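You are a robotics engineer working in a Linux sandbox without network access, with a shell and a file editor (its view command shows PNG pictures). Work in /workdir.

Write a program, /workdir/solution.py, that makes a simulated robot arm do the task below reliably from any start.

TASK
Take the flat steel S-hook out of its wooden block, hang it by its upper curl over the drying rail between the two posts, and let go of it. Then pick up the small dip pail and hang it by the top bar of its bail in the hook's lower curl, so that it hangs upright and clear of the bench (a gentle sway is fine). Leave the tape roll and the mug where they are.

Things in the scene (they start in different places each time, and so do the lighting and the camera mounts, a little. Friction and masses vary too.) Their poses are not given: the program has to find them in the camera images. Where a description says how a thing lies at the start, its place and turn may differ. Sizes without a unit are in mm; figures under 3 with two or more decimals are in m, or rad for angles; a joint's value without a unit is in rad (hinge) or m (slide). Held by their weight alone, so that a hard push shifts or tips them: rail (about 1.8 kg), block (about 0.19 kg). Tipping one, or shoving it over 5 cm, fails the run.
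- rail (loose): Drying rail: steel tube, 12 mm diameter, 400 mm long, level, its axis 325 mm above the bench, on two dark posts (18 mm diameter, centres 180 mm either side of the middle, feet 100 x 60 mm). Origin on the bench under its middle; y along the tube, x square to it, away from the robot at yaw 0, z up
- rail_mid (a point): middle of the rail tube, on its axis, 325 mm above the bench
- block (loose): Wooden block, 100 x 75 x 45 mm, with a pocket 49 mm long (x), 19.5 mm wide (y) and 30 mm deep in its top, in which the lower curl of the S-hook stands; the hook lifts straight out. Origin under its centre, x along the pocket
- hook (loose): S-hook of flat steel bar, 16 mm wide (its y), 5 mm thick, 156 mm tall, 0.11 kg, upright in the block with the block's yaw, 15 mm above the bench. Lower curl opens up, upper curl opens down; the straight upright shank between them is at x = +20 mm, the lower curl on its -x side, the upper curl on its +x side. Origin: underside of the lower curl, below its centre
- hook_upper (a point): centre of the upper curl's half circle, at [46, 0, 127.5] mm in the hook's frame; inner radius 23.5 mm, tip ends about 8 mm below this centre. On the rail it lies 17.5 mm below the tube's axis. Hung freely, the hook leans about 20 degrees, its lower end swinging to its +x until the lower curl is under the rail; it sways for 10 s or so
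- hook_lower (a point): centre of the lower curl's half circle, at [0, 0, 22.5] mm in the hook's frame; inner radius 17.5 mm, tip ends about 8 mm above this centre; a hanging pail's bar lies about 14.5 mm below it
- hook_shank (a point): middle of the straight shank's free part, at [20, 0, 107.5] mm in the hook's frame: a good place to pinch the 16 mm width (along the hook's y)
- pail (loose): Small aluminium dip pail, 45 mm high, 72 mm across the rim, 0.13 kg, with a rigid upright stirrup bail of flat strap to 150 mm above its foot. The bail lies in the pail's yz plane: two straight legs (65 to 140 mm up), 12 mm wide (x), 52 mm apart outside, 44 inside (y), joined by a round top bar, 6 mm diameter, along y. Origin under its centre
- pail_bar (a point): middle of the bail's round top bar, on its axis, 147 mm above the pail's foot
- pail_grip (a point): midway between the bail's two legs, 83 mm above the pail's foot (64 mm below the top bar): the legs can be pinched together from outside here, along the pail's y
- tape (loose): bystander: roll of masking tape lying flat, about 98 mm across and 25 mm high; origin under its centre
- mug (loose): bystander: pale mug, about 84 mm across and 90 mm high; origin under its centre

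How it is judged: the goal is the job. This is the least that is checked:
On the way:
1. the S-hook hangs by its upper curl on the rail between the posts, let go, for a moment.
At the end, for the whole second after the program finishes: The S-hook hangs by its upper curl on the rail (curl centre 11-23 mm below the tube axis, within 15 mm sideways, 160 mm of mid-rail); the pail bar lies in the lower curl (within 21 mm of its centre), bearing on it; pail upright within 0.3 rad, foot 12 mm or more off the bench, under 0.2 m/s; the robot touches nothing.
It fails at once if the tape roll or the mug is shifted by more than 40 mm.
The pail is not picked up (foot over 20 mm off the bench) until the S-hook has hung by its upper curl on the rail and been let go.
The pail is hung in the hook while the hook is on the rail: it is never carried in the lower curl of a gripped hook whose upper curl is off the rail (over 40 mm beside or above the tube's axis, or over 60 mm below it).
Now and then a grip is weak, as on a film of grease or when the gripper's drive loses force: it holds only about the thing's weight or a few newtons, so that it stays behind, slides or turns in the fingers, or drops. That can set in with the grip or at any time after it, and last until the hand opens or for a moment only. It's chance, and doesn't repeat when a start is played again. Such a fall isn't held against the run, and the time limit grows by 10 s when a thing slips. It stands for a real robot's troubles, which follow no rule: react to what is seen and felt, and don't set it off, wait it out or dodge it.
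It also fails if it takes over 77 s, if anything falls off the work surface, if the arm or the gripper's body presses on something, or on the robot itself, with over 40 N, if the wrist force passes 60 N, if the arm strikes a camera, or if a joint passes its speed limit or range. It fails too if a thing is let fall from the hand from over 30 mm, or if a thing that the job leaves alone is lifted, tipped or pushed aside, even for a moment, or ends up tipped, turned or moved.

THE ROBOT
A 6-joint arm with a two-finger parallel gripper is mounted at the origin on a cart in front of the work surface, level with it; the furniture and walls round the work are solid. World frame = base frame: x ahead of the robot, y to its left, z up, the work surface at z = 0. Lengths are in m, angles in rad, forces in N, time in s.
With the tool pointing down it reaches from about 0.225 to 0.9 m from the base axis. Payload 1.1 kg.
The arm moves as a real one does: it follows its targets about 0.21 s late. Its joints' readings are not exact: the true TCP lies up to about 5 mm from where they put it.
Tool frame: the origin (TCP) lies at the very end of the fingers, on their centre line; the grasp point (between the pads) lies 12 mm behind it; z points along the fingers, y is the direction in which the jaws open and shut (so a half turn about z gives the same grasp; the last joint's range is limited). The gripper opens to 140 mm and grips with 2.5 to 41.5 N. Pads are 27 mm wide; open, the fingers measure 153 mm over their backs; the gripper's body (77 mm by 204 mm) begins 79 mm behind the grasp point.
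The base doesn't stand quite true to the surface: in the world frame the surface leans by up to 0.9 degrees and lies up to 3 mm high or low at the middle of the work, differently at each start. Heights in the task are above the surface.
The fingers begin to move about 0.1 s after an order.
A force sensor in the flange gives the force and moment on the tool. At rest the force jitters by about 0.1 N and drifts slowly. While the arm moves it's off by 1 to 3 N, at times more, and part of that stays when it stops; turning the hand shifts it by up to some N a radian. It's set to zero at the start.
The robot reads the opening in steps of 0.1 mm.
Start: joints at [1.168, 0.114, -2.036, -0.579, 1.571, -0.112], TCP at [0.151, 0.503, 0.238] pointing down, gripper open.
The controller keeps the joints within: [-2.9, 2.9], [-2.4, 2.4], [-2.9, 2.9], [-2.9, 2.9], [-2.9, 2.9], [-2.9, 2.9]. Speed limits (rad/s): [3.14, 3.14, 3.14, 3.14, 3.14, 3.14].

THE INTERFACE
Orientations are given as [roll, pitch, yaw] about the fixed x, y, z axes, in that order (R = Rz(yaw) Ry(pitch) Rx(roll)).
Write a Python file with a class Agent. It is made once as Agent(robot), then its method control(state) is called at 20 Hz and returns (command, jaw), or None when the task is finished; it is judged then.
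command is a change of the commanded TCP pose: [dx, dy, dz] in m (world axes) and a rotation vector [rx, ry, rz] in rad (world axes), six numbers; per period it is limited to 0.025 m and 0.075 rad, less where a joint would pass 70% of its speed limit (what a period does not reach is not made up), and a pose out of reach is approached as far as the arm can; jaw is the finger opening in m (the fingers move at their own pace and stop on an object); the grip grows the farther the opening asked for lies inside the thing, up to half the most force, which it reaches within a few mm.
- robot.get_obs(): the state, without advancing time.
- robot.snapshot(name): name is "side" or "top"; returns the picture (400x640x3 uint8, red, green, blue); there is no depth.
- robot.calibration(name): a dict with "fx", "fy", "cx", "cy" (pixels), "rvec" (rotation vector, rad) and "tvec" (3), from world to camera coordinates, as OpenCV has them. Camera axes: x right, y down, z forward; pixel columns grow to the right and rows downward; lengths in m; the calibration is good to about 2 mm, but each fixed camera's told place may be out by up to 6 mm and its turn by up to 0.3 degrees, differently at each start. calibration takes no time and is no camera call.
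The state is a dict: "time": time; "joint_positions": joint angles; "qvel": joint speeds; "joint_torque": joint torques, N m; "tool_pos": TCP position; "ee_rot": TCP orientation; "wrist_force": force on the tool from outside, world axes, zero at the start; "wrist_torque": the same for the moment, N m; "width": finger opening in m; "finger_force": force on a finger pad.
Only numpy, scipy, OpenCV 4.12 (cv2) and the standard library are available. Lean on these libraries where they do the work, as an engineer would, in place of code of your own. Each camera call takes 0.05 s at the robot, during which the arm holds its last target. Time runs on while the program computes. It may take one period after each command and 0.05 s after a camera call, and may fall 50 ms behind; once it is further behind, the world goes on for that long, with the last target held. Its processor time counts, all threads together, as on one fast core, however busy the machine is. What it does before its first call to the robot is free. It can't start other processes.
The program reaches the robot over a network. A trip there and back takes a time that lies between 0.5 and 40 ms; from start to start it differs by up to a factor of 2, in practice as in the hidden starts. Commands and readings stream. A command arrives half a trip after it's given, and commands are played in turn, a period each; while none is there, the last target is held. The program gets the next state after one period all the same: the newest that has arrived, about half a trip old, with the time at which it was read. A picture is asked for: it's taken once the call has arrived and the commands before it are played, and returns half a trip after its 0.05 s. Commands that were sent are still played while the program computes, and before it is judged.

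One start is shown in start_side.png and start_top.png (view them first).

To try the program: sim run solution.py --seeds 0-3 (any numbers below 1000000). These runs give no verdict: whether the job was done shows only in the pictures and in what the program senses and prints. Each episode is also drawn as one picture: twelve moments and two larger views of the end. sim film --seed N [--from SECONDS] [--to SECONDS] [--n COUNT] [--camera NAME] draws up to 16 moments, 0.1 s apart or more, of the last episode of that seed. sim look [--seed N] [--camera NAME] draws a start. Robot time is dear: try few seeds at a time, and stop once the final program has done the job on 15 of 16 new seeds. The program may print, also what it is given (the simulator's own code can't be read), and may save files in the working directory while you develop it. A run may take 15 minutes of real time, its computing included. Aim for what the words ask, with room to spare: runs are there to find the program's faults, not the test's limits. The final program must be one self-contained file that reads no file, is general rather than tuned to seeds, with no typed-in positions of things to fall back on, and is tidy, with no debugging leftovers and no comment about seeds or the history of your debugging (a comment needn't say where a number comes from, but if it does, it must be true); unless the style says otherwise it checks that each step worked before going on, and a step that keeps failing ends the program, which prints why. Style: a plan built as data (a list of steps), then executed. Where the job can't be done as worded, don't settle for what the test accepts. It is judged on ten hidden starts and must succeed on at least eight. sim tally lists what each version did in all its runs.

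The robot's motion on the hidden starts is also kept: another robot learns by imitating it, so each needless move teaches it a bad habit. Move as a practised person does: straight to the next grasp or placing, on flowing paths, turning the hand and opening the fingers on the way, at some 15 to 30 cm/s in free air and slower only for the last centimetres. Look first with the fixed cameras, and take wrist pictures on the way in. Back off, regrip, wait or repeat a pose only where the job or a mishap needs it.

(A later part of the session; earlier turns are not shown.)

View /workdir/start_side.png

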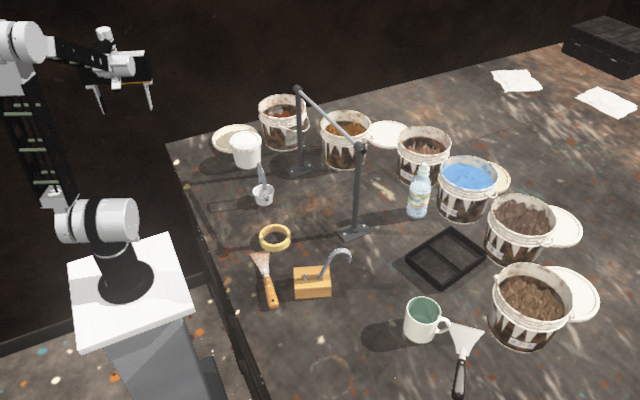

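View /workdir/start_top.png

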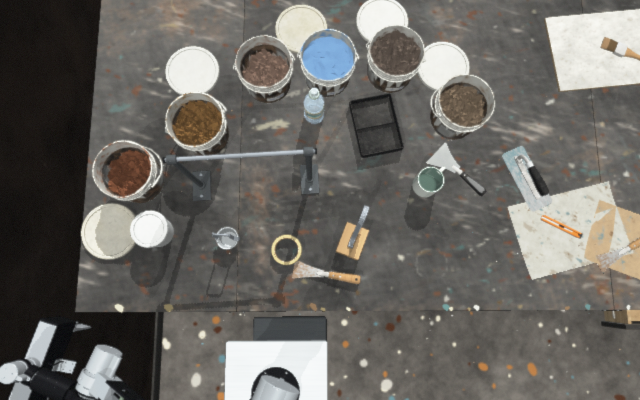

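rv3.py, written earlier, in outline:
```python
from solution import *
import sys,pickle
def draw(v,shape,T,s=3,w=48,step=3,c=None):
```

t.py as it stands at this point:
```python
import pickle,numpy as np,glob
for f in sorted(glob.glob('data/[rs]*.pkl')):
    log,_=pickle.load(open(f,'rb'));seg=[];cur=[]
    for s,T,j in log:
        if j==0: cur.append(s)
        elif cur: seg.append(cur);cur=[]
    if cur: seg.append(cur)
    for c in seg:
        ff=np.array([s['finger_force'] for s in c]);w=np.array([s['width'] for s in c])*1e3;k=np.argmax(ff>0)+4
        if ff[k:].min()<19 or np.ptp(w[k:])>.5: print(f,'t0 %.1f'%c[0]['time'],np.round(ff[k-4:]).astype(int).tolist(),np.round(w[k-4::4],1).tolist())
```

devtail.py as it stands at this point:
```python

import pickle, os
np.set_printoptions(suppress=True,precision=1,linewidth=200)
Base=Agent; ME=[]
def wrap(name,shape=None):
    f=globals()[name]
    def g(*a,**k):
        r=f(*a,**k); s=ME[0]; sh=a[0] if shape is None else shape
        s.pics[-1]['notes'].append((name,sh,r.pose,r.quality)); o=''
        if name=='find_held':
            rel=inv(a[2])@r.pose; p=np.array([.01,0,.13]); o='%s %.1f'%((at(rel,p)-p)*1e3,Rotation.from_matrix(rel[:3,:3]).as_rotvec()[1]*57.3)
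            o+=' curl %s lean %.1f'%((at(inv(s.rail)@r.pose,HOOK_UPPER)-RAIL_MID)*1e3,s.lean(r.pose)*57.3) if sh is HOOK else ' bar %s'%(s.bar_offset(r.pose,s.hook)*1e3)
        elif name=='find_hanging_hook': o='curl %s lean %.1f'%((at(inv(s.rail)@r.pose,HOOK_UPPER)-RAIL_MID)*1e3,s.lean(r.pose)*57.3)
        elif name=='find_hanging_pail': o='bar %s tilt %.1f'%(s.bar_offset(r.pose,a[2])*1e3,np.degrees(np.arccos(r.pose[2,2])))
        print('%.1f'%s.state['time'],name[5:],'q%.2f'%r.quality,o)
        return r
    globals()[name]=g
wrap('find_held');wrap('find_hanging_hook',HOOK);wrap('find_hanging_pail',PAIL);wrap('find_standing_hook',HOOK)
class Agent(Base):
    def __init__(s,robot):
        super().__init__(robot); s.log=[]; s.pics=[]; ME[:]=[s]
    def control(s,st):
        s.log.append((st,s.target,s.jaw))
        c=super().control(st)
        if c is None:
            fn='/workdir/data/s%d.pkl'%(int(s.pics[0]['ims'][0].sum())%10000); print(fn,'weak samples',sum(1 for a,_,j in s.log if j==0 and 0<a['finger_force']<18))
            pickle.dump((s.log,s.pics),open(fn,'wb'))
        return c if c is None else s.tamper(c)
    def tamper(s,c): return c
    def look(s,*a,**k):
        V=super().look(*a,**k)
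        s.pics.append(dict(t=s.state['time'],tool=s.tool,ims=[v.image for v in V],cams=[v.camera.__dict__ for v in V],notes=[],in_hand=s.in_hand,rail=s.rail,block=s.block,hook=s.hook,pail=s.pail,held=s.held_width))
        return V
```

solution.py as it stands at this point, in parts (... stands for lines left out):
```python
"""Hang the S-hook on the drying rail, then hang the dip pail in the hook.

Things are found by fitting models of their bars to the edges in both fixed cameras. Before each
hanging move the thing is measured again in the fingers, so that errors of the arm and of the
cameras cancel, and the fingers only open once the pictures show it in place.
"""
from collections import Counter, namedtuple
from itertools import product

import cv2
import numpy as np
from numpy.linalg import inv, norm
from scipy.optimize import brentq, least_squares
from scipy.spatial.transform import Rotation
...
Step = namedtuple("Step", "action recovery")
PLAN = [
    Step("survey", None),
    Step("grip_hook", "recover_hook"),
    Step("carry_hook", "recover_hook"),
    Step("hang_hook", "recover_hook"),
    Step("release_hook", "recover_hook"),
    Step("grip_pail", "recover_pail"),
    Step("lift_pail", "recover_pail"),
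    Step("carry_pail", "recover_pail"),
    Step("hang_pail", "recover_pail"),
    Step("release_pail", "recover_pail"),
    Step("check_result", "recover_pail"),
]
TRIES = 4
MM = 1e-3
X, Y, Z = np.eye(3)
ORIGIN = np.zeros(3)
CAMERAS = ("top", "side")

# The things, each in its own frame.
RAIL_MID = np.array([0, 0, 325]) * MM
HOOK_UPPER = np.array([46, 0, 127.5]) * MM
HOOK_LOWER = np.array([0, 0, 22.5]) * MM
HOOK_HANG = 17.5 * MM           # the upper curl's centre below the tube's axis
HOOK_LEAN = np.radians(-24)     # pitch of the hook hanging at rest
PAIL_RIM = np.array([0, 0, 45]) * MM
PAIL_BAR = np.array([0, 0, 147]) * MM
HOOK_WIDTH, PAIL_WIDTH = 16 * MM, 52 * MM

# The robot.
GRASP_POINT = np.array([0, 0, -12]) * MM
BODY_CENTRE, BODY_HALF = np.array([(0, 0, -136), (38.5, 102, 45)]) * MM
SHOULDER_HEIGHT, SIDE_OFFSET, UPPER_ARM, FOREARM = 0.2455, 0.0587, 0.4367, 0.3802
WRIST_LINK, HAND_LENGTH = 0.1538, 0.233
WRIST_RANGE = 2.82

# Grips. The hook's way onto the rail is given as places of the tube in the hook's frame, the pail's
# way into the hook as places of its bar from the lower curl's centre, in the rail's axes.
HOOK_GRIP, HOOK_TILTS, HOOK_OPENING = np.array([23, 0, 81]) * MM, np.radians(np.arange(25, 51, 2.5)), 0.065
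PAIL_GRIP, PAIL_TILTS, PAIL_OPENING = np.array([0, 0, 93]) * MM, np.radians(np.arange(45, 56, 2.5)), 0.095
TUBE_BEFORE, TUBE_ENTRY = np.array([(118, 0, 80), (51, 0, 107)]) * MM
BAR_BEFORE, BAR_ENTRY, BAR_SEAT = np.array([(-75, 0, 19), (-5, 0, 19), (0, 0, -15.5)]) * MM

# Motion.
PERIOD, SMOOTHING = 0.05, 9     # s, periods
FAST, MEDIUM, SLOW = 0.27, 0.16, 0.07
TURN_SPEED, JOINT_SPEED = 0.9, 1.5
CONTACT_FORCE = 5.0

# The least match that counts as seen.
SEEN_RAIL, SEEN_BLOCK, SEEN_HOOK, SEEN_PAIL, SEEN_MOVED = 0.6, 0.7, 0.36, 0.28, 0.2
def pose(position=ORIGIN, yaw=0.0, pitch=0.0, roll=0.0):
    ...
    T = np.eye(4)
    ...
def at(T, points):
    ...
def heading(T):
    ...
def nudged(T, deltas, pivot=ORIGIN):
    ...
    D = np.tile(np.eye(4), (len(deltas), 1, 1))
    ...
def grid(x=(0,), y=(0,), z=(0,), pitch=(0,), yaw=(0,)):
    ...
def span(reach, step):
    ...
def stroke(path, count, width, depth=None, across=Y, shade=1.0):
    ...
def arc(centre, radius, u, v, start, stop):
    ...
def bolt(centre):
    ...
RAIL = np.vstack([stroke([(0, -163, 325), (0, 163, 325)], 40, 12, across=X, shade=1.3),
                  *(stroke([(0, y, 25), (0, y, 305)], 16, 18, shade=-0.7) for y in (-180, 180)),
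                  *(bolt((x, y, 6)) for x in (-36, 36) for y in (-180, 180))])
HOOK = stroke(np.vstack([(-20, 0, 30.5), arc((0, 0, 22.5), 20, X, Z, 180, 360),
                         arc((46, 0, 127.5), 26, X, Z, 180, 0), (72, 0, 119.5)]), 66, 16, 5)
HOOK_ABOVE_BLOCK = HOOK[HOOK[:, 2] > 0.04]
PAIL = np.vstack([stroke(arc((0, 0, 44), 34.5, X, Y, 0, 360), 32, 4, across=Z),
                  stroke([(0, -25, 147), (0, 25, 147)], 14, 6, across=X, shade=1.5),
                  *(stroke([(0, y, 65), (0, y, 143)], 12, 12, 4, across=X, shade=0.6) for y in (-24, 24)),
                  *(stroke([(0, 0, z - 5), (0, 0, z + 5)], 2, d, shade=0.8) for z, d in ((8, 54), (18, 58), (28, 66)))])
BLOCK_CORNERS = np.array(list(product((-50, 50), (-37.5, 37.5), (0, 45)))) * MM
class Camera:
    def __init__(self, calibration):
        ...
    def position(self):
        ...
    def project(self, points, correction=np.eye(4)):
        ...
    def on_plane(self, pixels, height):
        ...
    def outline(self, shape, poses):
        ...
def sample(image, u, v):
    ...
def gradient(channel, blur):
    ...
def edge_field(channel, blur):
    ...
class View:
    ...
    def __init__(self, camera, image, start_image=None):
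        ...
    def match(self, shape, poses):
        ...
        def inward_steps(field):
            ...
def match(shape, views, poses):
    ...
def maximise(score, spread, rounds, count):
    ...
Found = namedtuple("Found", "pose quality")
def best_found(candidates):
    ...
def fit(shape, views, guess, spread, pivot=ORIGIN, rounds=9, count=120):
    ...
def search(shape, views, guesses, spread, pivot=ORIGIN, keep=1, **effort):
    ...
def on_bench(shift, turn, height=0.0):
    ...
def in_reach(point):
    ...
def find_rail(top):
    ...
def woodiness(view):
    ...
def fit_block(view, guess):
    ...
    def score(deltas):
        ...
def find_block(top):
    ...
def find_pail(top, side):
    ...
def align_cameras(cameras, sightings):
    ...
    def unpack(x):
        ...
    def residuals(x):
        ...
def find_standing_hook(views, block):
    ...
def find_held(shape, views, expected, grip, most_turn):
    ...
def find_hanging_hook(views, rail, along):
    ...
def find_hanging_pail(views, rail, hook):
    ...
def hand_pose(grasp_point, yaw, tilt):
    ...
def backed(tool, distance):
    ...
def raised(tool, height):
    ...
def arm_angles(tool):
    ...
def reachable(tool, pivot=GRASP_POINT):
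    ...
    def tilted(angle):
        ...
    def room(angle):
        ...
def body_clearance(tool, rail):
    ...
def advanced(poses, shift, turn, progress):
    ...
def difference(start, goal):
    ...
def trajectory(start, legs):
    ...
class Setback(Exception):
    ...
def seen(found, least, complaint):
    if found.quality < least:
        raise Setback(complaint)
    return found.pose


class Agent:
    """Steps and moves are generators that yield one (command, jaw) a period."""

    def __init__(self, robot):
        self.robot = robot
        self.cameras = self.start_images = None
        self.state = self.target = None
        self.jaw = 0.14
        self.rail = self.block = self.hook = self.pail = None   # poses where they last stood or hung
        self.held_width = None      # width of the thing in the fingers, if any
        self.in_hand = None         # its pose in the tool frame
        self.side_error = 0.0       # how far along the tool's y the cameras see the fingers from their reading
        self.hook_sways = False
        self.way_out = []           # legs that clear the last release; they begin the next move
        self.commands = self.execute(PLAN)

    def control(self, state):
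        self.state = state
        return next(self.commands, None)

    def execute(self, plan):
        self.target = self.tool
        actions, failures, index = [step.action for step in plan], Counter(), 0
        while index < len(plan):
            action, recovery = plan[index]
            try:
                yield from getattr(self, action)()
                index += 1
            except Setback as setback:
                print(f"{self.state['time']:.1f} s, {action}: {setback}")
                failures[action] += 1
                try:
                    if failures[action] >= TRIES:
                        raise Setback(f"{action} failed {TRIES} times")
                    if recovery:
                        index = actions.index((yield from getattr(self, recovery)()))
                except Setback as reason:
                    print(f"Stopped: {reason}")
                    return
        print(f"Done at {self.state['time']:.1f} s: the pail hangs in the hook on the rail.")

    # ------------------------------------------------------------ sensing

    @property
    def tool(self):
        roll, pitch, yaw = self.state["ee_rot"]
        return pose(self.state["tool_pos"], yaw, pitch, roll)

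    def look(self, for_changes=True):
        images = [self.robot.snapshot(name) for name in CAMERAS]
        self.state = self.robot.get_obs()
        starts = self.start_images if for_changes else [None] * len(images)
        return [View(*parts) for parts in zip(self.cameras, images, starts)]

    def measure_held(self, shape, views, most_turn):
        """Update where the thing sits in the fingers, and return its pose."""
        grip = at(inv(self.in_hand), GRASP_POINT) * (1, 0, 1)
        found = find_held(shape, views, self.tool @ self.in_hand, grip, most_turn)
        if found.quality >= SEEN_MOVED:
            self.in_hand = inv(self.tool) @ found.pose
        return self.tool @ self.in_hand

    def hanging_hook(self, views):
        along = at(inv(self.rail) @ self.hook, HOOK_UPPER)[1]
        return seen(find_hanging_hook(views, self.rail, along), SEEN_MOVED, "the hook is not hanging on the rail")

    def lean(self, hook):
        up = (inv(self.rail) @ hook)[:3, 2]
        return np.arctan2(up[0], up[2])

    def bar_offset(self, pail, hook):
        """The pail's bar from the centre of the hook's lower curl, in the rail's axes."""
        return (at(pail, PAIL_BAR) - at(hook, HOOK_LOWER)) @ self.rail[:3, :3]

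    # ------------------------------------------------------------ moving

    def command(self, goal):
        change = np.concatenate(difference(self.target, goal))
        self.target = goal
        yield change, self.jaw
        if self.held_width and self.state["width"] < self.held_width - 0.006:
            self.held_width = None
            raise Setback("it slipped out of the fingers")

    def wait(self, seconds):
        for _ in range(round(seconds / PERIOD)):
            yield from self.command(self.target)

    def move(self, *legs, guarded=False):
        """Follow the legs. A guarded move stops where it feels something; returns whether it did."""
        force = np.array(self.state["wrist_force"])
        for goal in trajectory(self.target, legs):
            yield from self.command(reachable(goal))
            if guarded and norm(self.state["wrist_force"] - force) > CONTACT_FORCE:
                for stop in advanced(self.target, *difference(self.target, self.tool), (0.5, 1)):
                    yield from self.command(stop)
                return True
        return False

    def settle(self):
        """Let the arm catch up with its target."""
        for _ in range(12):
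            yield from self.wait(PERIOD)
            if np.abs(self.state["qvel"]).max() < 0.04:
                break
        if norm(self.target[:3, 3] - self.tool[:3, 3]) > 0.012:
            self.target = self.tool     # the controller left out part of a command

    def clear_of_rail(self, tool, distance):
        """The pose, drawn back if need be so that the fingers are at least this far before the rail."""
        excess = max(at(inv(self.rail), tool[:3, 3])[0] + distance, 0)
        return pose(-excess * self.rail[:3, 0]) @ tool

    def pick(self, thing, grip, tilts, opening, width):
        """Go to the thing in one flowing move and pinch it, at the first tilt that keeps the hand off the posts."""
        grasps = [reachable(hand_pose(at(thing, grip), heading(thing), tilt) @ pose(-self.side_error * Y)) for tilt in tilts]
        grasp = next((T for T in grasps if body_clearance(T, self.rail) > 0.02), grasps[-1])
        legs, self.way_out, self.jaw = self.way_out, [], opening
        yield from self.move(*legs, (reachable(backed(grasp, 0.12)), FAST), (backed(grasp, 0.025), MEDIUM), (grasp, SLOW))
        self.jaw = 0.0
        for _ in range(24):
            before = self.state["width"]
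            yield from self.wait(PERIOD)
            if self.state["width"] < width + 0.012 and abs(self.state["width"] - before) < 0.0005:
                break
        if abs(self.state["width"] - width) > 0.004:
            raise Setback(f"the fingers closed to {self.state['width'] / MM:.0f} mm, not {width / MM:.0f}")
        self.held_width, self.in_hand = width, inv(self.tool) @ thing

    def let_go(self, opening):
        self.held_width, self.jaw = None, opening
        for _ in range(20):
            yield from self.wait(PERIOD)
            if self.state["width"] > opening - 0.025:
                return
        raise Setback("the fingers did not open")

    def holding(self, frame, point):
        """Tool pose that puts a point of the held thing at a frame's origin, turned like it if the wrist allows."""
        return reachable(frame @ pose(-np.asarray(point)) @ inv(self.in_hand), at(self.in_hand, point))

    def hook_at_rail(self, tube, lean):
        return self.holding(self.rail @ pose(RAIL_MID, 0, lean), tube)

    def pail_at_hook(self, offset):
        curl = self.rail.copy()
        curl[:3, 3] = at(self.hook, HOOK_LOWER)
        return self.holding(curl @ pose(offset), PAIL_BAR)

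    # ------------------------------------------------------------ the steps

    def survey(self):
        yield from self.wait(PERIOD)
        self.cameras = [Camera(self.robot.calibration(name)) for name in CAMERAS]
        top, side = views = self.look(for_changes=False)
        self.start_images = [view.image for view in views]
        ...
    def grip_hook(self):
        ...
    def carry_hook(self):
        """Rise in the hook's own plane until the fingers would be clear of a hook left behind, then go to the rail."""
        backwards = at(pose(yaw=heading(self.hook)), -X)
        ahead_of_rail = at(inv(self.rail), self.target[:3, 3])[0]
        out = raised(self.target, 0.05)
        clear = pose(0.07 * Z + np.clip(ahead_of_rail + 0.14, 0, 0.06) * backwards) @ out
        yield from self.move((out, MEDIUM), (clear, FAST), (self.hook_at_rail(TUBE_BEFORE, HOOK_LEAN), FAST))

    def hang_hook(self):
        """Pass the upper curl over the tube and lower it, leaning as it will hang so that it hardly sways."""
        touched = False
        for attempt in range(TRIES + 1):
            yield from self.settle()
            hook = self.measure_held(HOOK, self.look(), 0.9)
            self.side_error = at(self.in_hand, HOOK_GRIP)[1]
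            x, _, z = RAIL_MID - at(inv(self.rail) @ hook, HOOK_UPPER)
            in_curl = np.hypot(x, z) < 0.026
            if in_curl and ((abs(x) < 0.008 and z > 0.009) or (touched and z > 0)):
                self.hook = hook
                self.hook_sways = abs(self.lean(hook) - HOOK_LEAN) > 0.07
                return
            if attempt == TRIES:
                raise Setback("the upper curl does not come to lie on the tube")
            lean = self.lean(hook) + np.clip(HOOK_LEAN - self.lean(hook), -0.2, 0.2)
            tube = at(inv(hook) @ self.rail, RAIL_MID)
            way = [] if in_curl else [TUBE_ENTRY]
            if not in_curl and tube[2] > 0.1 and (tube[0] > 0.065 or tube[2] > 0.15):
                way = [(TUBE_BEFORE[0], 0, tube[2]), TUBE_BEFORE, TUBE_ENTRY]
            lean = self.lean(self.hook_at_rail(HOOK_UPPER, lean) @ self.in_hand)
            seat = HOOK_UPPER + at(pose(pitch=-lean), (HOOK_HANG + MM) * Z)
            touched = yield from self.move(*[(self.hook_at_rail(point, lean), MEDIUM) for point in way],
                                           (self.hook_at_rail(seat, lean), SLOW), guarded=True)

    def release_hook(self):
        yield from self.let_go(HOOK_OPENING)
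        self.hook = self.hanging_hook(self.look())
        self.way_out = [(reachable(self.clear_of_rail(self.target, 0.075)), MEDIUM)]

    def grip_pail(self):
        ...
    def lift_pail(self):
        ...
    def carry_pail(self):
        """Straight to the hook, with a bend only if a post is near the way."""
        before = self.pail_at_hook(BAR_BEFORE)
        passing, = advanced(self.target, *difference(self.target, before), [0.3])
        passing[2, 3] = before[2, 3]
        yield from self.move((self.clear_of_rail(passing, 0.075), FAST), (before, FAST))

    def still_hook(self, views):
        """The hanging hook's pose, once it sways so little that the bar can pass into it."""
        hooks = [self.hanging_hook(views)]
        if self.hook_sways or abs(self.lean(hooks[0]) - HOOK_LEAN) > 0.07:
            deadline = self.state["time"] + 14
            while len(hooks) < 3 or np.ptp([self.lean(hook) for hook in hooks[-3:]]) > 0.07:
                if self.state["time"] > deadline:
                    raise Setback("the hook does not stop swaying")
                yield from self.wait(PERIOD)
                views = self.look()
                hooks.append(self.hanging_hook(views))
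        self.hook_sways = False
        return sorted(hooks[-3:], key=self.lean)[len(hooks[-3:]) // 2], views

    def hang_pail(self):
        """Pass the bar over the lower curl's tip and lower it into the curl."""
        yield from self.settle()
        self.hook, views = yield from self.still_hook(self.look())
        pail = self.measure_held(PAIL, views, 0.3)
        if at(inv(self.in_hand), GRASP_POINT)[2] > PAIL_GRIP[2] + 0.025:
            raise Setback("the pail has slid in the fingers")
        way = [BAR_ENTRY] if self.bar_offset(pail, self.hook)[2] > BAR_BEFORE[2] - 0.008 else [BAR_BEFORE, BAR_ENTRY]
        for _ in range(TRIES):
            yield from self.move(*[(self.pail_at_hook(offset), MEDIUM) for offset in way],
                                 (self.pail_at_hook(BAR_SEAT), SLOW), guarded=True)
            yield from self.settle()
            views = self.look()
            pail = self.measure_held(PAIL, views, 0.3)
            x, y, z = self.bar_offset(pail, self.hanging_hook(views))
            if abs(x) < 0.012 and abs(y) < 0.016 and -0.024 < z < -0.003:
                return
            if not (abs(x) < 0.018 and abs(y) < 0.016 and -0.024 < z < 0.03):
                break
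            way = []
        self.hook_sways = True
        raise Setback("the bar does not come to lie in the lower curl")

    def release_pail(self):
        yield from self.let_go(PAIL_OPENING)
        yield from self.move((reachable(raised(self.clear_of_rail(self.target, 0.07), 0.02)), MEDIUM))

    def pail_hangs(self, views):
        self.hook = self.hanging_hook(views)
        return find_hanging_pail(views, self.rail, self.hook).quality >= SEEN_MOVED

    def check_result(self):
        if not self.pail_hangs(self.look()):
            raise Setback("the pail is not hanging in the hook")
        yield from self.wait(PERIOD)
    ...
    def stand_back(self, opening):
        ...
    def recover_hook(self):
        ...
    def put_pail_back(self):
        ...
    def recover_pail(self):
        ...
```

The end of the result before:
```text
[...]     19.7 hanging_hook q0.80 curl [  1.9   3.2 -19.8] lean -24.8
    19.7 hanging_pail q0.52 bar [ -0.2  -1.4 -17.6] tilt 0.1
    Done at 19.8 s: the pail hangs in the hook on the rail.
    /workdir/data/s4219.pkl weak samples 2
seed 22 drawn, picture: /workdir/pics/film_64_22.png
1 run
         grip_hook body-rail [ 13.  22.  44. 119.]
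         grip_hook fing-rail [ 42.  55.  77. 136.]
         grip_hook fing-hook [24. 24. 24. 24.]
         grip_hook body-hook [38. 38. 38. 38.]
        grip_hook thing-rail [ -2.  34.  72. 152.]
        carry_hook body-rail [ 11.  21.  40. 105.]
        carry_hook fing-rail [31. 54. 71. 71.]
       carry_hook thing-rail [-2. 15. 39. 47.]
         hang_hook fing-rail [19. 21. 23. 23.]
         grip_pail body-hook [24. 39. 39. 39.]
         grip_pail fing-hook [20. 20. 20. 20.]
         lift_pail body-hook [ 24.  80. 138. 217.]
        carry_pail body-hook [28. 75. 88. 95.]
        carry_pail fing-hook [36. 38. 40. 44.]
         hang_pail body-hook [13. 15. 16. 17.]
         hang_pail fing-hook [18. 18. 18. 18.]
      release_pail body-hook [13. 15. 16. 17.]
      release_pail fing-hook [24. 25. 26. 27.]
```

```bash
cd /workdir; python3 - <<'E'
def rep(s,a,b):
    assert s.count(a)==1,a
    return s.replace(a,b)
s=open('solution.py').read()
s=rep(s,"np.radians(-24)     # pitch of the hook hanging at rest\n","np.radians(-25)     # pitch of the hook hanging at rest\nCALM = 0.08                     # less lean than this from rest is no sway to speak of\n")
s=rep(s,"BAR_BEFORE, BAR_ENTRY, BAR_SEAT = np.array([(-75, 0, 19), (-5, 0, 19), (0, 0, -15.5)]) * MM\n","BAR_BEFORE, BAR_ENTRY, BAR_SEAT = np.array([(-75, 0, 19), (-5, 0, 19), (0, 0, -15.5)]) * MM\nBAR_STEADYING = np.array([-26, 0, -7]) * MM\n")
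a=s.index("    def still_hook");b=s.index("        for _ in range(TRIES):\n            yield from self.move(*[(self.pail_at_hook")
s=s[:a]+'''    def steady_hook(self):
        """Watch the hook for half a swing; if it sways, let it run against the pail's bar."""
        for _ in range(TRIES):
            hooks = []
            for _ in range(3):
                yield from self.wait(PERIOD)
                hooks.append(self.hanging_hook(self.look()))
            leans = [self.lean(hook) for hook in hooks]
            if np.ptp(leans) < CALM:
                self.hook, self.hook_sways = hooks[np.argsort(leans)[1]], False
                return
            tube_top = at(inv(hooks[-1]) @ self.rail, RAIL_MID + 6 * MM * Z)
            self.hook = nudged(hooks[-1], grid(pitch=[HOOK_LEAN - leans[-1]]), tube_top)[0]
            yield from self.move((self.pail_at_hook(BAR_STEADYING - 0.03 * X), MEDIUM), (self.pail_at_hook(BAR_STEADYING), SLOW))
            yield from self.wait(1.0)
            yield from self.move((self.pail_at_hook(BAR_STEADYING - 0.015 * X), SLOW), (self.pail_at_hook(BAR_ENTRY - 0.04 * X), SLOW))
        raise Setback("the hook does not stop swaying")

    def hang_pail(self):
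        """Pass the bar over the lower curl's tip and lower it into the curl."""
        yield from self.settle()
        views = self.look()
        self.note_hook(views)
        self.measure_held(PAIL, views, 0.3)
        if at(inv(self.in_hand), GRASP_POINT)[2] > PAIL_GRIP[2] + 0.025:
            raise Setback("the pail has slid in the fingers")
        if self.hook_sways:
            yield from self.steady_hook()
        x, _, z = self.bar_offset(self.target @ self.in_hand, self.hook)
        way = [BAR_ENTRY] if z > BAR_ENTRY[2] - 0.008 else [(x, 0, BAR_ENTRY[2]), BAR_ENTRY]
'''+s[b:]
s=rep(s,'''    def lean(self, hook):''','''    def note_hook(self, views):
        self.hook = self.hanging_hook(views)
        self.hook_sways |= abs(self.lean(self.hook) - HOOK_LEAN) > CALM

    def lean(self, hook):''')
s=rep(s,"self.hook_sways = abs(self.lean(hook) - HOOK_LEAN) > 0.07","self.hook_sways = abs(self.lean(hook) - HOOK_LEAN) > CALM")
s=rep(s,"        self.hook = self.hanging_hook(self.look())\n","        self.note_hook(self.look())\n")
s=rep(s,'''    def pail_hangs(self, views):
        self.hook = self.hanging_hook(views)
''','''    def pail_hangs(self, views):
        self.note_hook(views)
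''')
open('solution.py','w').write(s)
s=open('devtail.py').read()
s=s.replace("pickle.dump((s.log,s.pics)","pickle.dump((s.log,s.pics[:14])")
open('devtail.py','w').write(s)
E
(cat solution.py devtail.py; cat <<'E'
Logged=Agent
class Agent(Logged):
    def grip_hook(s):
        yield from super().grip_hook()
        s.in_hand=nudged(s.in_hand,[(0,0,0,0,-.6,0)],HOOK_GRIP)[0]
E
) > tA.py; sim run tA.py --seeds 22,25 | grep -v printed
```

```text
seed 22: ran (25.28 s, 0.47 s of it while the program computed)
  peaks (forces smoothed over 0.04 s; joint_speed as a share of its limit): {'wrist_N': 2.06, 'joint_speed': 0.32}
    0.2 standing_hook q0.81 
    8.0 held q0.78 [29.7  2.4 -1.1] 34.2 curl [-56.6   2.    3.1] lean 9.1
    10.5 held q0.69 [1.5 0.2 1.7] 0.1 curl [  1.6   0.8 -15.3] lean -2.4
    11.0 hanging_hook q0.83 curl [  7.4   2.1 -17.7] lean -28.6
    17.0 hanging_hook q0.95 curl [ -0.5   2.2 -18.5] lean -22.5
    17.0 held q0.53 [1.2 2.  1. ] 0.7 bar [-54.1   4.   22. ]
    17.3 hanging_hook q0.91 curl [  4.2   3.7 -20.5] lean -35.2
    17.4 hanging_hook q0.90 curl [  0.3   3.2 -19.6] lean -22.7
    17.6 hanging_hook q0.97 curl [ -3.    2.2 -18.4] lean -16.1
    20.8 hanging_hook q0.93 curl [  0.9   3.1 -19.8] lean -25.9
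    21.0 hanging_hook q0.93 curl [  1.2   3.  -19.8] lean -25.7
    21.1 hanging_hook q0.93 curl [  1.2   3.  -19.8] lean -25.8
    22.5 held q0.36 [ 2.5  3.6 -3.8] -0.1 bar [  2.6   4.3 -17.9]
    22.5 hanging_hook q0.80 curl [  1.5   3.4 -19.9] lean -25.7
    23.9 hanging_hook q0.77 curl [  1.3   3.3 -20.2] lean -25.0
    23.9 hanging_pail q0.48 bar [  1.5   1.6 -17.3] tilt 0.4
    Done at 24.0 s: the pail hangs in the hook on the rail.
    /workdir/data/s4219.pkl weak samples 1
seed 25: ran (25.09 s, 0.5 s of it while the program computed)
  peaks (forces smoothed over 0.04 s; joint_speed as a share of its limit): {'wrist_N': 2.0, 'joint_speed': 0.34}
    0.2 standing_hook q0.69 
    7.7 held q0.71 [32.6  5.8  0. ] 35.0 curl [-54.5   5.3   5.3] lean 9.9
    10.2 held q0.55 [ 1.2  1.8 -0.6] 0.1 curl [  1.4   2.5 -17.1] lean -1.7
    10.7 hanging_hook q1.20 curl [  7.4   2.  -18.2] lean -31.6
    16.7 hanging_hook q1.20 curl [  0.2   1.7 -18.1] lean -24.7
    16.7 held q0.62 [-3.1 -1.1 -0.7] 0.7 bar [-57.3   1.6  20.4]
    17.0 hanging_hook q1.34 curl [  4.1   1.4 -17.7] lean -36.0
    17.1 hanging_hook q1.02 curl [ -0.8   2.3 -19.1] lean -19.5
    17.3 hanging_hook q0.98 curl [ -2.9   2.2 -18.3] lean -16.0
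    20.5 hanging_hook q1.13 curl [  1.1   1.9 -18.5] lean -25.5
    20.7 hanging_hook q1.14 curl [  1.    1.9 -18.4] lean -25.4
    20.9 hanging_hook q1.13 curl [  1.    1.9 -18.4] lean -25.5
    22.3 held q0.50 [ 0.9 -0.5  0. ] 0.0 bar [  0.9   0.1 -13.8]
    22.3 hanging_hook q0.87 curl [  0.9   1.5 -18.5] lean -25.8
    23.7 hanging_hook q0.86 curl [  0.5   1.6 -18.3] lean -24.6
    23.7 hanging_pail q0.67 bar [  1.2   2.5 -18. ] tilt 0.9
    Done at 23.8 s: the pail hangs in the hook on the rail.
    /workdir/data/s3680.pkl weak samples 2
seed 22 drawn, picture: /workdir/pics/film_66_22.png
seed 25 drawn, picture: /workdir/pics/film_66_25.png
2 run
```

```bash
cd /workdir; python3 - <<'E'
def rep(s,a,b):
    assert s.count(a)==1,a
    return s.replace(a,b)
s=open('solution.py').read()
s=rep(s,'''        self.hook = self.hanging_hook(views)
        self.hook_sways |= abs(self.lean(self.hook) - HOOK_LEAN) > CALM
''','''        """Update where the hook hangs; for one that sways, where it will come to rest."""
        self.hook = self.hanging_hook(views)
        swing = self.lean(self.hook) - HOOK_LEAN
        self.hook_sways |= abs(swing) > CALM
        if self.hook_sways:
            tube_top = at(inv(self.hook) @ self.rail, RAIL_MID + 6 * MM * Z)
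            self.hook = nudged(self.hook, grid(pitch=[-swing]), tube_top)[0]
''')
s=rep(s,'''            tube_top = at(inv(hooks[-1]) @ self.rail, RAIL_MID + 6 * MM * Z)
            self.hook = nudged(hooks[-1], grid(pitch=[HOOK_LEAN - leans[-1]]), tube_top)[0]
''','')
s=rep(s,'''            way = []
        self.hook_sways = True
''','''            way = []
        else:
            yield from self.move((self.pail_at_hook(BAR_ENTRY), SLOW))
        self.hook_sways = True
''')
s=rep(s,'''            yield from self.move((self.pail_at_hook(BAR_STEADYING - 0.03 * X), MEDIUM), (self.pail_at_hook(BAR_STEADYING), SLOW))
            yield from self.wait(1.0)
            yield from self.move((self.pail_at_hook(BAR_STEADYING - 0.015 * X), SLOW), (self.pail_at_hook(BAR_ENTRY - 0.04 * X), SLOW))
''','''            yield from self.move_bar([BAR_STEADYING - 0.03 * X], BAR_STEADYING)
            yield from self.wait(1.0)
            yield from self.move_bar([BAR_STEADYING - 0.015 * X], BAR_ENTRY - 0.04 * X)
''')
s=rep(s,'''            yield from self.move(*[(self.pail_at_hook(offset), MEDIUM) for offset in way],
                                 (self.pail_at_hook(BAR_SEAT), SLOW), guarded=True)
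''','''            yield from self.move_bar(way, BAR_SEAT)
''')
s=rep(s,"yield from self.move((self.pail_at_hook(BAR_ENTRY), SLOW))","yield from self.move_bar([], BAR_ENTRY)")
s=rep(s,'''    # ------------------------------------------------------------ the steps
''','''    def move_bar(self, way, end):
        """Take the pail's bar through these offsets from the lower curl, slowly to the last."""
        yield from self.move(*[(self.pail_at_hook(offset), MEDIUM) for offset in way],
                             (self.pail_at_hook(end), SLOW), guarded=True)

    # ------------------------------------------------------------ the steps
''')
s=rep(s,'''            lean = self.lean(hook) + np.clip(HOOK_LEAN - self.lean(hook), -0.2, 0.2)
''','')
s=rep(s,'''                way = [(TUBE_BEFORE[0], 0, tube[2]), TUBE_BEFORE, TUBE_ENTRY]
''','''                way = [(TUBE_BEFORE[0], 0, tube[2]), TUBE_BEFORE, TUBE_ENTRY]   # the hook sits too low to pass over
            lean = self.lean(hook) + np.clip(HOOK_LEAN - self.lean(hook), -0.2, 0.2)
''')
s=rep(s,'''            if not (abs(x) < 0.018 and abs(y) < 0.016 and -0.024 < z < 0.03):
                break
''','''            if not (abs(x) < 0.018 and abs(y) < 0.016 and -0.024 < z < 0.03):
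                break       # not even above the curl's bottom
''').replace("break       # not even above the curl's bottom","break       # it has missed the curl")
s=rep(s,'''        """Update where the thing sits in the fingers, and return its pose."""''','''        """Update where the thing sits in the fingers, if it shows well enough, and return its pose."""''')
s=rep(s,"ahead_of_rail","beyond_rail") if s.count("ahead_of_rail")==1 else s.replace("ahead_of_rail","beyond_rail")
s=rep(s,'''cameras cancel, and the fingers only open once the pictures show it in place.''','''cameras cancel, and once more before the fingers open.''')
open('solution.py','w').write(s)
E
sed -n '/^class Agent/,$p' solution.py; awk 'length>130' solution.py; OMP_NUM_THREADS=1 python3 mc.py | tail -4
```

```text
class Agent:
    """Steps and moves are generators that yield one (command, jaw) a period."""

    def __init__(self, robot):
        self.robot = robot
        self.cameras = self.start_images = None
        self.state = self.target = None
        self.jaw = 0.14
        self.rail = self.block = self.hook = self.pail = None   # poses where they last stood or hung
        self.held_width = None      # width of the thing in the fingers, if any
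        self.in_hand = None         # its pose in the tool frame
        self.side_error = 0.0       # how far along the tool's y the cameras see the fingers from their reading
        self.hook_sways = False
        self.way_out = []           # legs that clear the last release; they begin the next move
        self.commands = self.execute(PLAN)

    def control(self, state):
        self.state = state
        return next(self.commands, None)

    def execute(self, plan):
        self.target = self.tool
        actions, failures, index = [step.action for step in plan], Counter(), 0
        while index < len(plan):
            action, recovery = plan[index]
            try:
                yield from getattr(self, action)()
                index += 1
            except Setback as setback:
                print(f"{self.state['time']:.1f} s, {action}: {setback}")
                failures[action] += 1
                try:
                    if failures[action] >= TRIES:
                        raise Setback(f"{action} failed {TRIES} times")
                    if recovery:
                        index = actions.index((yield from getattr(self, recovery)()))
                except Setback as reason:
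                    print(f"Stopped: {reason}")
                    return
        print(f"Done at {self.state['time']:.1f} s: the pail hangs in the hook on the rail.")

    # ------------------------------------------------------------ sensing

    @property
    def tool(self):
        roll, pitch, yaw = self.state["ee_rot"]
        return pose(self.state["tool_pos"], yaw, pitch, roll)

    def look(self, for_changes=True):
        images = [self.robot.snapshot(name) for name in CAMERAS]
        self.state = self.robot.get_obs()
        starts = self.start_images if for_changes else [None] * len(images)
        return [View(*parts) for parts in zip(self.cameras, images, starts)]

    def measure_held(self, shape, views, most_turn):
        """Update where the thing sits in the fingers, if it shows well enough, and return its pose."""
        grip = at(inv(self.in_hand), GRASP_POINT) * (1, 0, 1)
        found = find_held(shape, views, self.tool @ self.in_hand, grip, most_turn)
        if found.quality >= SEEN_MOVED:
            self.in_hand = inv(self.tool) @ found.pose
        return self.tool @ self.in_hand

    def hanging_hook(self, views):
        along = at(inv(self.rail) @ self.hook, HOOK_UPPER)[1]
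        return seen(find_hanging_hook(views, self.rail, along), SEEN_MOVED, "the hook is not hanging on the rail")

    def note_hook(self, views):
        """Update where the hook hangs; for one that sways, where it will come to rest."""
        self.hook = self.hanging_hook(views)
        swing = self.lean(self.hook) - HOOK_LEAN
        self.hook_sways |= abs(swing) > CALM
        if self.hook_sways:
            tube_top = at(inv(self.hook) @ self.rail, RAIL_MID + 6 * MM * Z)
            self.hook = nudged(self.hook, grid(pitch=[-swing]), tube_top)[0]

    def lean(self, hook):
        up = (inv(self.rail) @ hook)[:3, 2]
        return np.arctan2(up[0], up[2])

    def bar_offset(self, pail, hook):
        """The pail's bar from the centre of the hook's lower curl, in the rail's axes."""
        return (at(pail, PAIL_BAR) - at(hook, HOOK_LOWER)) @ self.rail[:3, :3]

    # ------------------------------------------------------------ moving

    def command(self, goal):
        change = np.concatenate(difference(self.target, goal))
        self.target = goal
        yield change, self.jaw
        if self.held_width and self.state["width"] < self.held_width - 0.006:
            self.held_width = None
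            raise Setback("it slipped out of the fingers")

    def wait(self, seconds):
        for _ in range(round(seconds / PERIOD)):
            yield from self.command(self.target)

    def move(self, *legs, guarded=False):
        """Follow the legs. A guarded move stops where it feels something; returns whether it did."""
        force = np.array(self.state["wrist_force"])
        for goal in trajectory(self.target, legs):
            yield from self.command(reachable(goal))
            if guarded and norm(self.state["wrist_force"] - force) > CONTACT_FORCE:
                for stop in advanced(self.target, *difference(self.target, self.tool), (0.5, 1)):
                    yield from self.command(stop)
                return True
        return False

    def settle(self):
        """Let the arm catch up with its target."""
        for _ in range(12):
            yield from self.wait(PERIOD)
            if np.abs(self.state["qvel"]).max() < 0.04:
                break
        if norm(self.target[:3, 3] - self.tool[:3, 3]) > 0.012:
            self.target = self.tool     # the controller left out part of a command

    def clear_of_rail(self, tool, distance):
        """The pose, drawn back if need be so that the fingers are at least this far before the rail."""
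        excess = max(at(inv(self.rail), tool[:3, 3])[0] + distance, 0)
        return pose(-excess * self.rail[:3, 0]) @ tool

    def pick(self, thing, grip, tilts, opening, width):
        """Go to the thing in one flowing move and pinch it, at the first tilt that keeps the hand off the posts."""
        grasps = [reachable(hand_pose(at(thing, grip), heading(thing), tilt) @ pose(-self.side_error * Y)) for tilt in tilts]
        grasp = next((T for T in grasps if body_clearance(T, self.rail) > 0.02), grasps[-1])
        legs, self.way_out, self.jaw = self.way_out, [], opening
        yield from self.move(*legs, (reachable(backed(grasp, 0.12)), FAST), (backed(grasp, 0.025), MEDIUM), (grasp, SLOW))
        self.jaw = 0.0
        for _ in range(24):
            before = self.state["width"]
            yield from self.wait(PERIOD)
            if self.state["width"] < width + 0.012 and abs(self.state["width"] - before) < 0.0005:
                break
        if abs(self.state["width"] - width) > 0.004:
            raise Setback(f"the fingers closed to {self.state['width'] / MM:.0f} mm, not {width / MM:.0f}")
        self.held_width, self.in_hand = width, inv(self.tool) @ thing

    def let_go(self, opening):
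        self.held_width, self.jaw = None, opening
        for _ in range(20):
            yield from self.wait(PERIOD)
            if self.state["width"] > opening - 0.025:
                return
        raise Setback("the fingers did not open")

    def holding(self, frame, point):
        """Tool pose that puts a point of the held thing at a frame's origin, turned like it if the wrist allows."""
        return reachable(frame @ pose(-np.asarray(point)) @ inv(self.in_hand), at(self.in_hand, point))

    def hook_at_rail(self, tube, lean):
        return self.holding(self.rail @ pose(RAIL_MID, 0, lean), tube)

    def pail_at_hook(self, offset):
        curl = self.rail.copy()
        curl[:3, 3] = at(self.hook, HOOK_LOWER)
        return self.holding(curl @ pose(offset), PAIL_BAR)

    def move_bar(self, way, end):
        """Take the pail's bar through these offsets from the lower curl, slowly to the last."""
        yield from self.move(*[(self.pail_at_hook(offset), MEDIUM) for offset in way],
                             (self.pail_at_hook(end), SLOW), guarded=True)

    # ------------------------------------------------------------ the steps

    def survey(self):
        yield from self.wait(PERIOD)
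        self.cameras = [Camera(self.robot.calibration(name)) for name in CAMERAS]
        top, side = views = self.look(for_changes=False)
        self.start_images = [view.image for view in views]
        rail = seen(find_rail(top), SEEN_RAIL, "the rail is not to be seen")
        block = seen(find_block(top), SEEN_BLOCK, "the block is not to be seen")
        pail_poses = seen(find_pail(top, side), SEEN_PAIL, "the pail is not to be seen")
        near_rail = nudged(rail, grid(x=span(0.021, 0.003), y=span(0.024, 0.003)))
        rail, self.block, pail = align_cameras(self.cameras, [
            (list(product((0,), (-0.18, 0.18), (0.05, RAIL_MID[2]))),
             (rail, search(RAIL, [side], near_rail, on_bench(0.003, 0.01), keep=2).pose)),
            (BLOCK_CORNERS[1::2], (block, fit_block(side, block).pose)),
            ([PAIL_RIM, PAIL_BAR], pail_poses)])
        self.rail = fit(RAIL, views, rail, on_bench(0.002, 0.005, 0.002)).pose
        self.pail = fit(PAIL, views, pail, on_bench(0.002, 0.08, 0.002)).pose
        self.hook = seen(find_standing_hook(views, self.block), SEEN_HOOK, "the hook is not to be seen in the block")

    def grip_hook(self):
        yield from self.pick(self.hook, HOOK_GRIP, HOOK_TILTS, HOOK_OPENING, HOOK_WIDTH)

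    def carry_hook(self):
        """Rise in the hook's own plane until the fingers would be clear of a hook left behind, then go to the rail."""
        backwards = at(pose(yaw=heading(self.hook)), -X)
        beyond_rail = at(inv(self.rail), self.target[:3, 3])[0]
        out = raised(self.target, 0.05)
        clear = pose(0.07 * Z + np.clip(beyond_rail + 0.14, 0, 0.06) * backwards) @ out
        yield from self.move((out, MEDIUM), (clear, FAST), (self.hook_at_rail(TUBE_BEFORE, HOOK_LEAN), FAST))

    def hang_hook(self):
        """Pass the upper curl over the tube and lower it, leaning as it will hang so that it hardly sways."""
        touched = False
        for attempt in range(TRIES + 1):
            yield from self.settle()
            hook = self.measure_held(HOOK, self.look(), 0.9)
            self.side_error = at(self.in_hand, HOOK_GRIP)[1]
            x, _, z = RAIL_MID - at(inv(self.rail) @ hook, HOOK_UPPER)
            in_curl = np.hypot(x, z) < 0.026
            if in_curl and ((abs(x) < 0.008 and z > 0.009) or (touched and z > 0)):
                self.hook = hook
                self.hook_sways = abs(self.lean(hook) - HOOK_LEAN) > CALM
                return
            if attempt == TRIES:
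                raise Setback("the upper curl does not come to lie on the tube")
            tube = at(inv(hook) @ self.rail, RAIL_MID)
            way = [] if in_curl else [TUBE_ENTRY]
            if not in_curl and tube[2] > 0.1 and (tube[0] > 0.065 or tube[2] > 0.15):
                way = [(TUBE_BEFORE[0], 0, tube[2]), TUBE_BEFORE, TUBE_ENTRY]   # the hook sits too low to pass over
            lean = self.lean(hook) + np.clip(HOOK_LEAN - self.lean(hook), -0.2, 0.2)
            lean = self.lean(self.hook_at_rail(HOOK_UPPER, lean) @ self.in_hand)
            seat = HOOK_UPPER + at(pose(pitch=-lean), (HOOK_HANG + MM) * Z)
            touched = yield from self.move(*[(self.hook_at_rail(point, lean), MEDIUM) for point in way],
                                           (self.hook_at_rail(seat, lean), SLOW), guarded=True)

    def release_hook(self):
        yield from self.let_go(HOOK_OPENING)
        self.note_hook(self.look())
        self.way_out = [(reachable(self.clear_of_rail(self.target, 0.075)), MEDIUM)]

    def grip_pail(self):
        if self.pail[:2, 0] @ self.pail[:2, 3] < 0:
            self.pail = self.pail @ pose(yaw=np.pi)
        yield from self.pick(self.pail, PAIL_GRIP, PAIL_TILTS, PAIL_OPENING, PAIL_WIDTH)

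    def lift_pail(self):
        """See that the pail comes along before moving sideways, which would tip one left behind."""
        legs = [(raised(self.target, 0.045), MEDIUM)]
        if norm(self.bar_offset(self.pail, self.hook)[:2]) < 0.06:     # it stands under the hook
            low = self.clear_of_rail(raised(self.target, 0.01), 0.07)
            legs = [(raised(self.target, 0.01), SLOW), (low, MEDIUM), (raised(low, 0.035), MEDIUM)]
        yield from self.move(*legs)
        views = self.look(for_changes=False)
        carried = self.tool @ self.in_hand
        guesses = nudged(carried, grid(span(0.004, 0.002), span(0.006, 0.002), np.arange(-0.05, 0.007, 0.002)))
        pail = guesses[np.argmax(match(PAIL, views, guesses))]
        if carried[2, 3] - pail[2, 3] > 0.018:
            self.in_hand = inv(self.tool) @ pail
            raise Setback("the pail slides in the fingers")

    def carry_pail(self):
        """Straight to the hook, with a bend only if a post is near the way."""
        before = self.pail_at_hook(BAR_BEFORE)
        passing, = advanced(self.target, *difference(self.target, before), [0.3])
        passing[2, 3] = before[2, 3]
        yield from self.move((self.clear_of_rail(passing, 0.075), FAST), (before, FAST))

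    def steady_hook(self):
        """Watch the hook for half a swing; if it sways, let it run against the pail's bar."""
        for _ in range(TRIES):
            hooks = []
            for _ in range(3):
                yield from self.wait(PERIOD)
                hooks.append(self.hanging_hook(self.look()))
            leans = [self.lean(hook) for hook in hooks]
            if np.ptp(leans) < CALM:
                self.hook, self.hook_sways = hooks[np.argsort(leans)[1]], False
                return
            yield from self.move_bar([BAR_STEADYING - 0.03 * X], BAR_STEADYING)
            yield from self.wait(1.0)
            yield from self.move_bar([BAR_STEADYING - 0.015 * X], BAR_ENTRY - 0.04 * X)
        raise Setback("the hook does not stop swaying")

    def hang_pail(self):
        """Pass the bar over the lower curl's tip and lower it into the curl."""
        yield from self.settle()
        views = self.look()
        self.note_hook(views)
        self.measure_held(PAIL, views, 0.3)
        if at(inv(self.in_hand), GRASP_POINT)[2] > PAIL_GRIP[2] + 0.025:
            raise Setback("the pail has slid in the fingers")
        if self.hook_sways:
            yield from self.steady_hook()
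        x, _, z = self.bar_offset(self.target @ self.in_hand, self.hook)
        way = [BAR_ENTRY] if z > BAR_ENTRY[2] - 0.008 else [(x, 0, BAR_ENTRY[2]), BAR_ENTRY]
        for _ in range(TRIES):
            yield from self.move_bar(way, BAR_SEAT)
            yield from self.settle()
            views = self.look()
            pail = self.measure_held(PAIL, views, 0.3)
            x, y, z = self.bar_offset(pail, self.hanging_hook(views))
            if abs(x) < 0.012 and abs(y) < 0.016 and -0.024 < z < -0.003:
                return
            if not (abs(x) < 0.018 and abs(y) < 0.016 and -0.024 < z < 0.03):
                break       # it has missed the curl
            way = []
        else:
            yield from self.move_bar([], BAR_ENTRY)
        self.hook_sways = True
        raise Setback("the bar does not come to lie in the lower curl")

    def release_pail(self):
        yield from self.let_go(PAIL_OPENING)
        yield from self.move((reachable(raised(self.clear_of_rail(self.target, 0.07), 0.02)), MEDIUM))

    def pail_hangs(self, views):
        self.note_hook(views)
        return find_hanging_pail(views, self.rail, self.hook).quality >= SEEN_MOVED

    def check_result(self):
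        if not self.pail_hangs(self.look()):
            raise Setback("the pail is not hanging in the hook")
        yield from self.wait(PERIOD)

    # ------------------------------------------------------------ recoveries

    def stand_back(self, opening):
        """Open the hand and take it out of the cameras' way, towards the base."""
        self.way_out = []
        yield from self.let_go(opening)
        bearing = np.arctan2(self.target[1, 3], self.target[0, 3])
        aside = hand_pose(at(pose(yaw=bearing), (0.36, 0, 0.27)), bearing, 0.3)
        yield from self.move((reachable(backed(self.target, 0.08)), MEDIUM), (aside, FAST))
        yield from self.settle()

    def recover_hook(self):
        if self.held_width:
            raise Setback("the hook cannot be hung, and is kept in the hand")
        yield from self.stand_back(HOOK_OPENING)
        hanging = find_hanging_hook(self.look(), self.rail, 0.0)
        if hanging.quality >= SEEN_MOVED:
            self.hook, self.hook_sways = hanging.pose, True
            return "grip_pail"
        views = self.look(for_changes=False)
        block = seen(find_block(views[0]), SEEN_BLOCK, "the block is not to be seen")
        self.block = raised(block, self.block[2, 3] - block[2, 3])
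        self.hook = seen(find_standing_hook(views, self.block), SEEN_HOOK,
                         "the hook is neither in the block nor on the rail; one lying on the bench cannot be taken up")
        return "grip_hook"

    def put_pail_back(self):
        """Stand the held pail where it was taken from, which is known to be free."""
        legs = []
        if norm((self.tool @ self.in_hand - self.pail)[:2, 3]) > 0.03:
            away = self.clear_of_rail(self.target, 0.075)
            lift = max(0.06 - (away @ self.in_hand - self.pail)[2, 3], 0)
            legs = [(away, MEDIUM), (raised(away, lift), MEDIUM), (self.holding(raised(self.pail, 0.06), ORIGIN), FAST)]
        yield from self.move(*legs, (self.holding(self.pail, ORIGIN), SLOW))
        yield from self.settle()

    def recover_pail(self):
        if self.held_width:
            yield from self.put_pail_back()
        yield from self.stand_back(PAIL_OPENING)
        if self.pail_hangs(self.look()):
            return "check_result"
        views = self.look(for_changes=False)
        lost = "the pail is neither upright on the bench nor in the hook; one on its side cannot be taken up"
        above, _ = seen(find_pail(*views), SEEN_PAIL, lost)
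        guess = raised(above, self.pail[2, 3] - above[2, 3])
        self.pail = seen(fit(PAIL, views, guess, on_bench(0.003, 0.1, 0.002)), SEEN_PAIL, lost)
        return "grip_pail"
    return np.vstack([stroke([centre - along, centre + along], 2, 10, 2, across, shade=2.0) for along, across in ((X, Y), (Y, X))])
      release_pail body-hook [14. 15. 16. 17.]
      release_pail fing-hook [24. 25. 26. 27.]
                       -lean [-23.  -2.  -0.  -0.]
                          -t [-18. -18. -18. -17.]
```

```bash
cd /workdir; python3 - <<'E'
def rep(s,a,b):
    assert s.count(a)==1,a
    return s.replace(a,b)
s=open('solution.py').read()
s=rep(s,"2, 10, 2, across, shade=2.0) for along","2, 10, 2, across, shade=2.0)\n                      for along")
s=rep(s,'''        hanging = find_hanging_hook(self.look(), self.rail, 0.0)
        if hanging.quality >= SEEN_MOVED:
            self.hook, self.hook_sways = hanging.pose, True
''','''        views = self.look()
        hanging = find_hanging_hook(views, self.rail, 0.0)
        if hanging.quality >= SEEN_MOVED:
            self.hook, self.hook_sways = hanging.pose, True
            self.note_hook(views)
''')
s=rep(s,"Straight to the hook, with a bend only if a post is near the way.","To the hook, rising early, with a bend if a post is near the way.")
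open('solution.py','w').write(s)
E
cat > t.py <<'E'
from rv3 import *
import glob
for f in sorted(glob.glob('data/s[0-9]*.pkl')):
    log,P=load(f[6:-4]);p=[p for p in P[1:] if not p['notes']][0];V=[View(v.camera,v.image) for v in p['V']]
    c=p['tool']@p['in_hand'];G=nudged(c,grid(span(0.004, 0.002), span(0.006, 0.002), np.arange(-0.05, 0.007, 0.002)));m=match(PAIL,V,G);dz=G[:,2,3]-c[2,3]
    print(f,'lift %.0f'%((c[2,3]-p['pail'][2,3])*1e3),'dz %.0f'%(dz[m.argmax()]*1e3),'%.2f %.2f'%(m[dz>-.018].max(),m[dz<-.018].max()))
E
python3 t.py; sim run solution.py --seeds 200-207 | grep -v printed
```

```text
data/s1358.pkl lift 42 dz 2 0.42 0.27
data/s2986.pkl lift 42 dz 4 0.48 0.32
data/s3680.pkl lift 42 dz 0 0.34 0.26
data/s4219.pkl lift 42 dz 0 0.55 0.30
data/s5639.pkl lift 43 dz -12 0.42 0.38
data/s6893.pkl lift 43 dz -4 0.39 0.29
data/s8244.pkl lift 43 dz 2 0.38 0.28
data/s8594.pkl lift 42 dz -2 0.44 0.26
seed 200: ran (20.42 s, 0.47 s of it while the program computed)
  peaks (forces smoothed over 0.04 s; joint_speed as a share of its limit): {'wrist_N': 1.82, 'joint_speed': 0.41}
    Done at 19.1 s: the pail hangs in the hook on the rail.
seed 201: ran (21.0 s, 0.42 s of it while the program computed)
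  peaks (forces smoothed over 0.04 s; joint_speed as a share of its limit): {'wrist_N': 1.72, 'joint_speed': 0.36}
    Done at 19.7 s: the pail hangs in the hook on the rail.
seed 202: ran (20.27 s, 0.47 s of it while the program computed)
  peaks (forces smoothed over 0.04 s; joint_speed as a share of its limit): {'wrist_N': 2.12, 'joint_speed': 0.37}
    Done at 19.0 s: the pail hangs in the hook on the rail.
seed 203: ran (20.46 s, 0.51 s of it while the program computed)
  peaks (forces smoothed over 0.04 s; joint_speed as a share of its limit): {'wrist_N': 6.26, 'joint_speed': 0.4}
    Done at 19.1 s: the pail hangs in the hook on the rail.
seed 204: ran (20.44 s, 0.44 s of it while the program computed)
  peaks (forces smoothed over 0.04 s; joint_speed as a share of its limit): {'wrist_N': 2.14, 'joint_speed': 0.32}
    Done at 19.1 s: the pail hangs in the hook on the rail.
seed 205: ran (20.45 s, 0.46 s of it while the program computed)
  peaks (forces smoothed over 0.04 s; joint_speed as a share of its limit): {'wrist_N': 2.1, 'joint_speed': 0.37}
    Done at 19.1 s: the pail hangs in the hook on the rail.
seed 206: ran (20.87 s, 0.47 s of it while the program computed)
  peaks (forces smoothed over 0.04 s; joint_speed as a share of its limit): {'wrist_N': 1.89, 'joint_speed': 0.39}
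    Done at 19.6 s: the pail hangs in the hook on the rail.
seed 207: ran (20.47 s, 0.47 s of it while the program computed)
  peaks (forces smoothed over 0.04 s; joint_speed as a share of its limit): {'wrist_N': 1.85, 'joint_speed': 0.38}
    Done at 19.2 s: the pail hangs in the hook on the rail.
seed 200 drawn, picture: /workdir/pics/film_74_200.png
seed 201 drawn, picture: /workdir/pics/film_74_201.png
seed 202 drawn, picture: /workdir/pics/film_74_202.png
seed 203 drawn, picture: /workdir/pics/film_74_203.png
seed 204 drawn, picture: /workdir/pics/film_74_204.png
seed 205 drawn, picture: /workdir/pics/film_74_205.png
seed 206 drawn, picture: /workdir/pics/film_74_206.png
seed 207 drawn, picture: /workdir/pics/film_74_207.png
8 run
```

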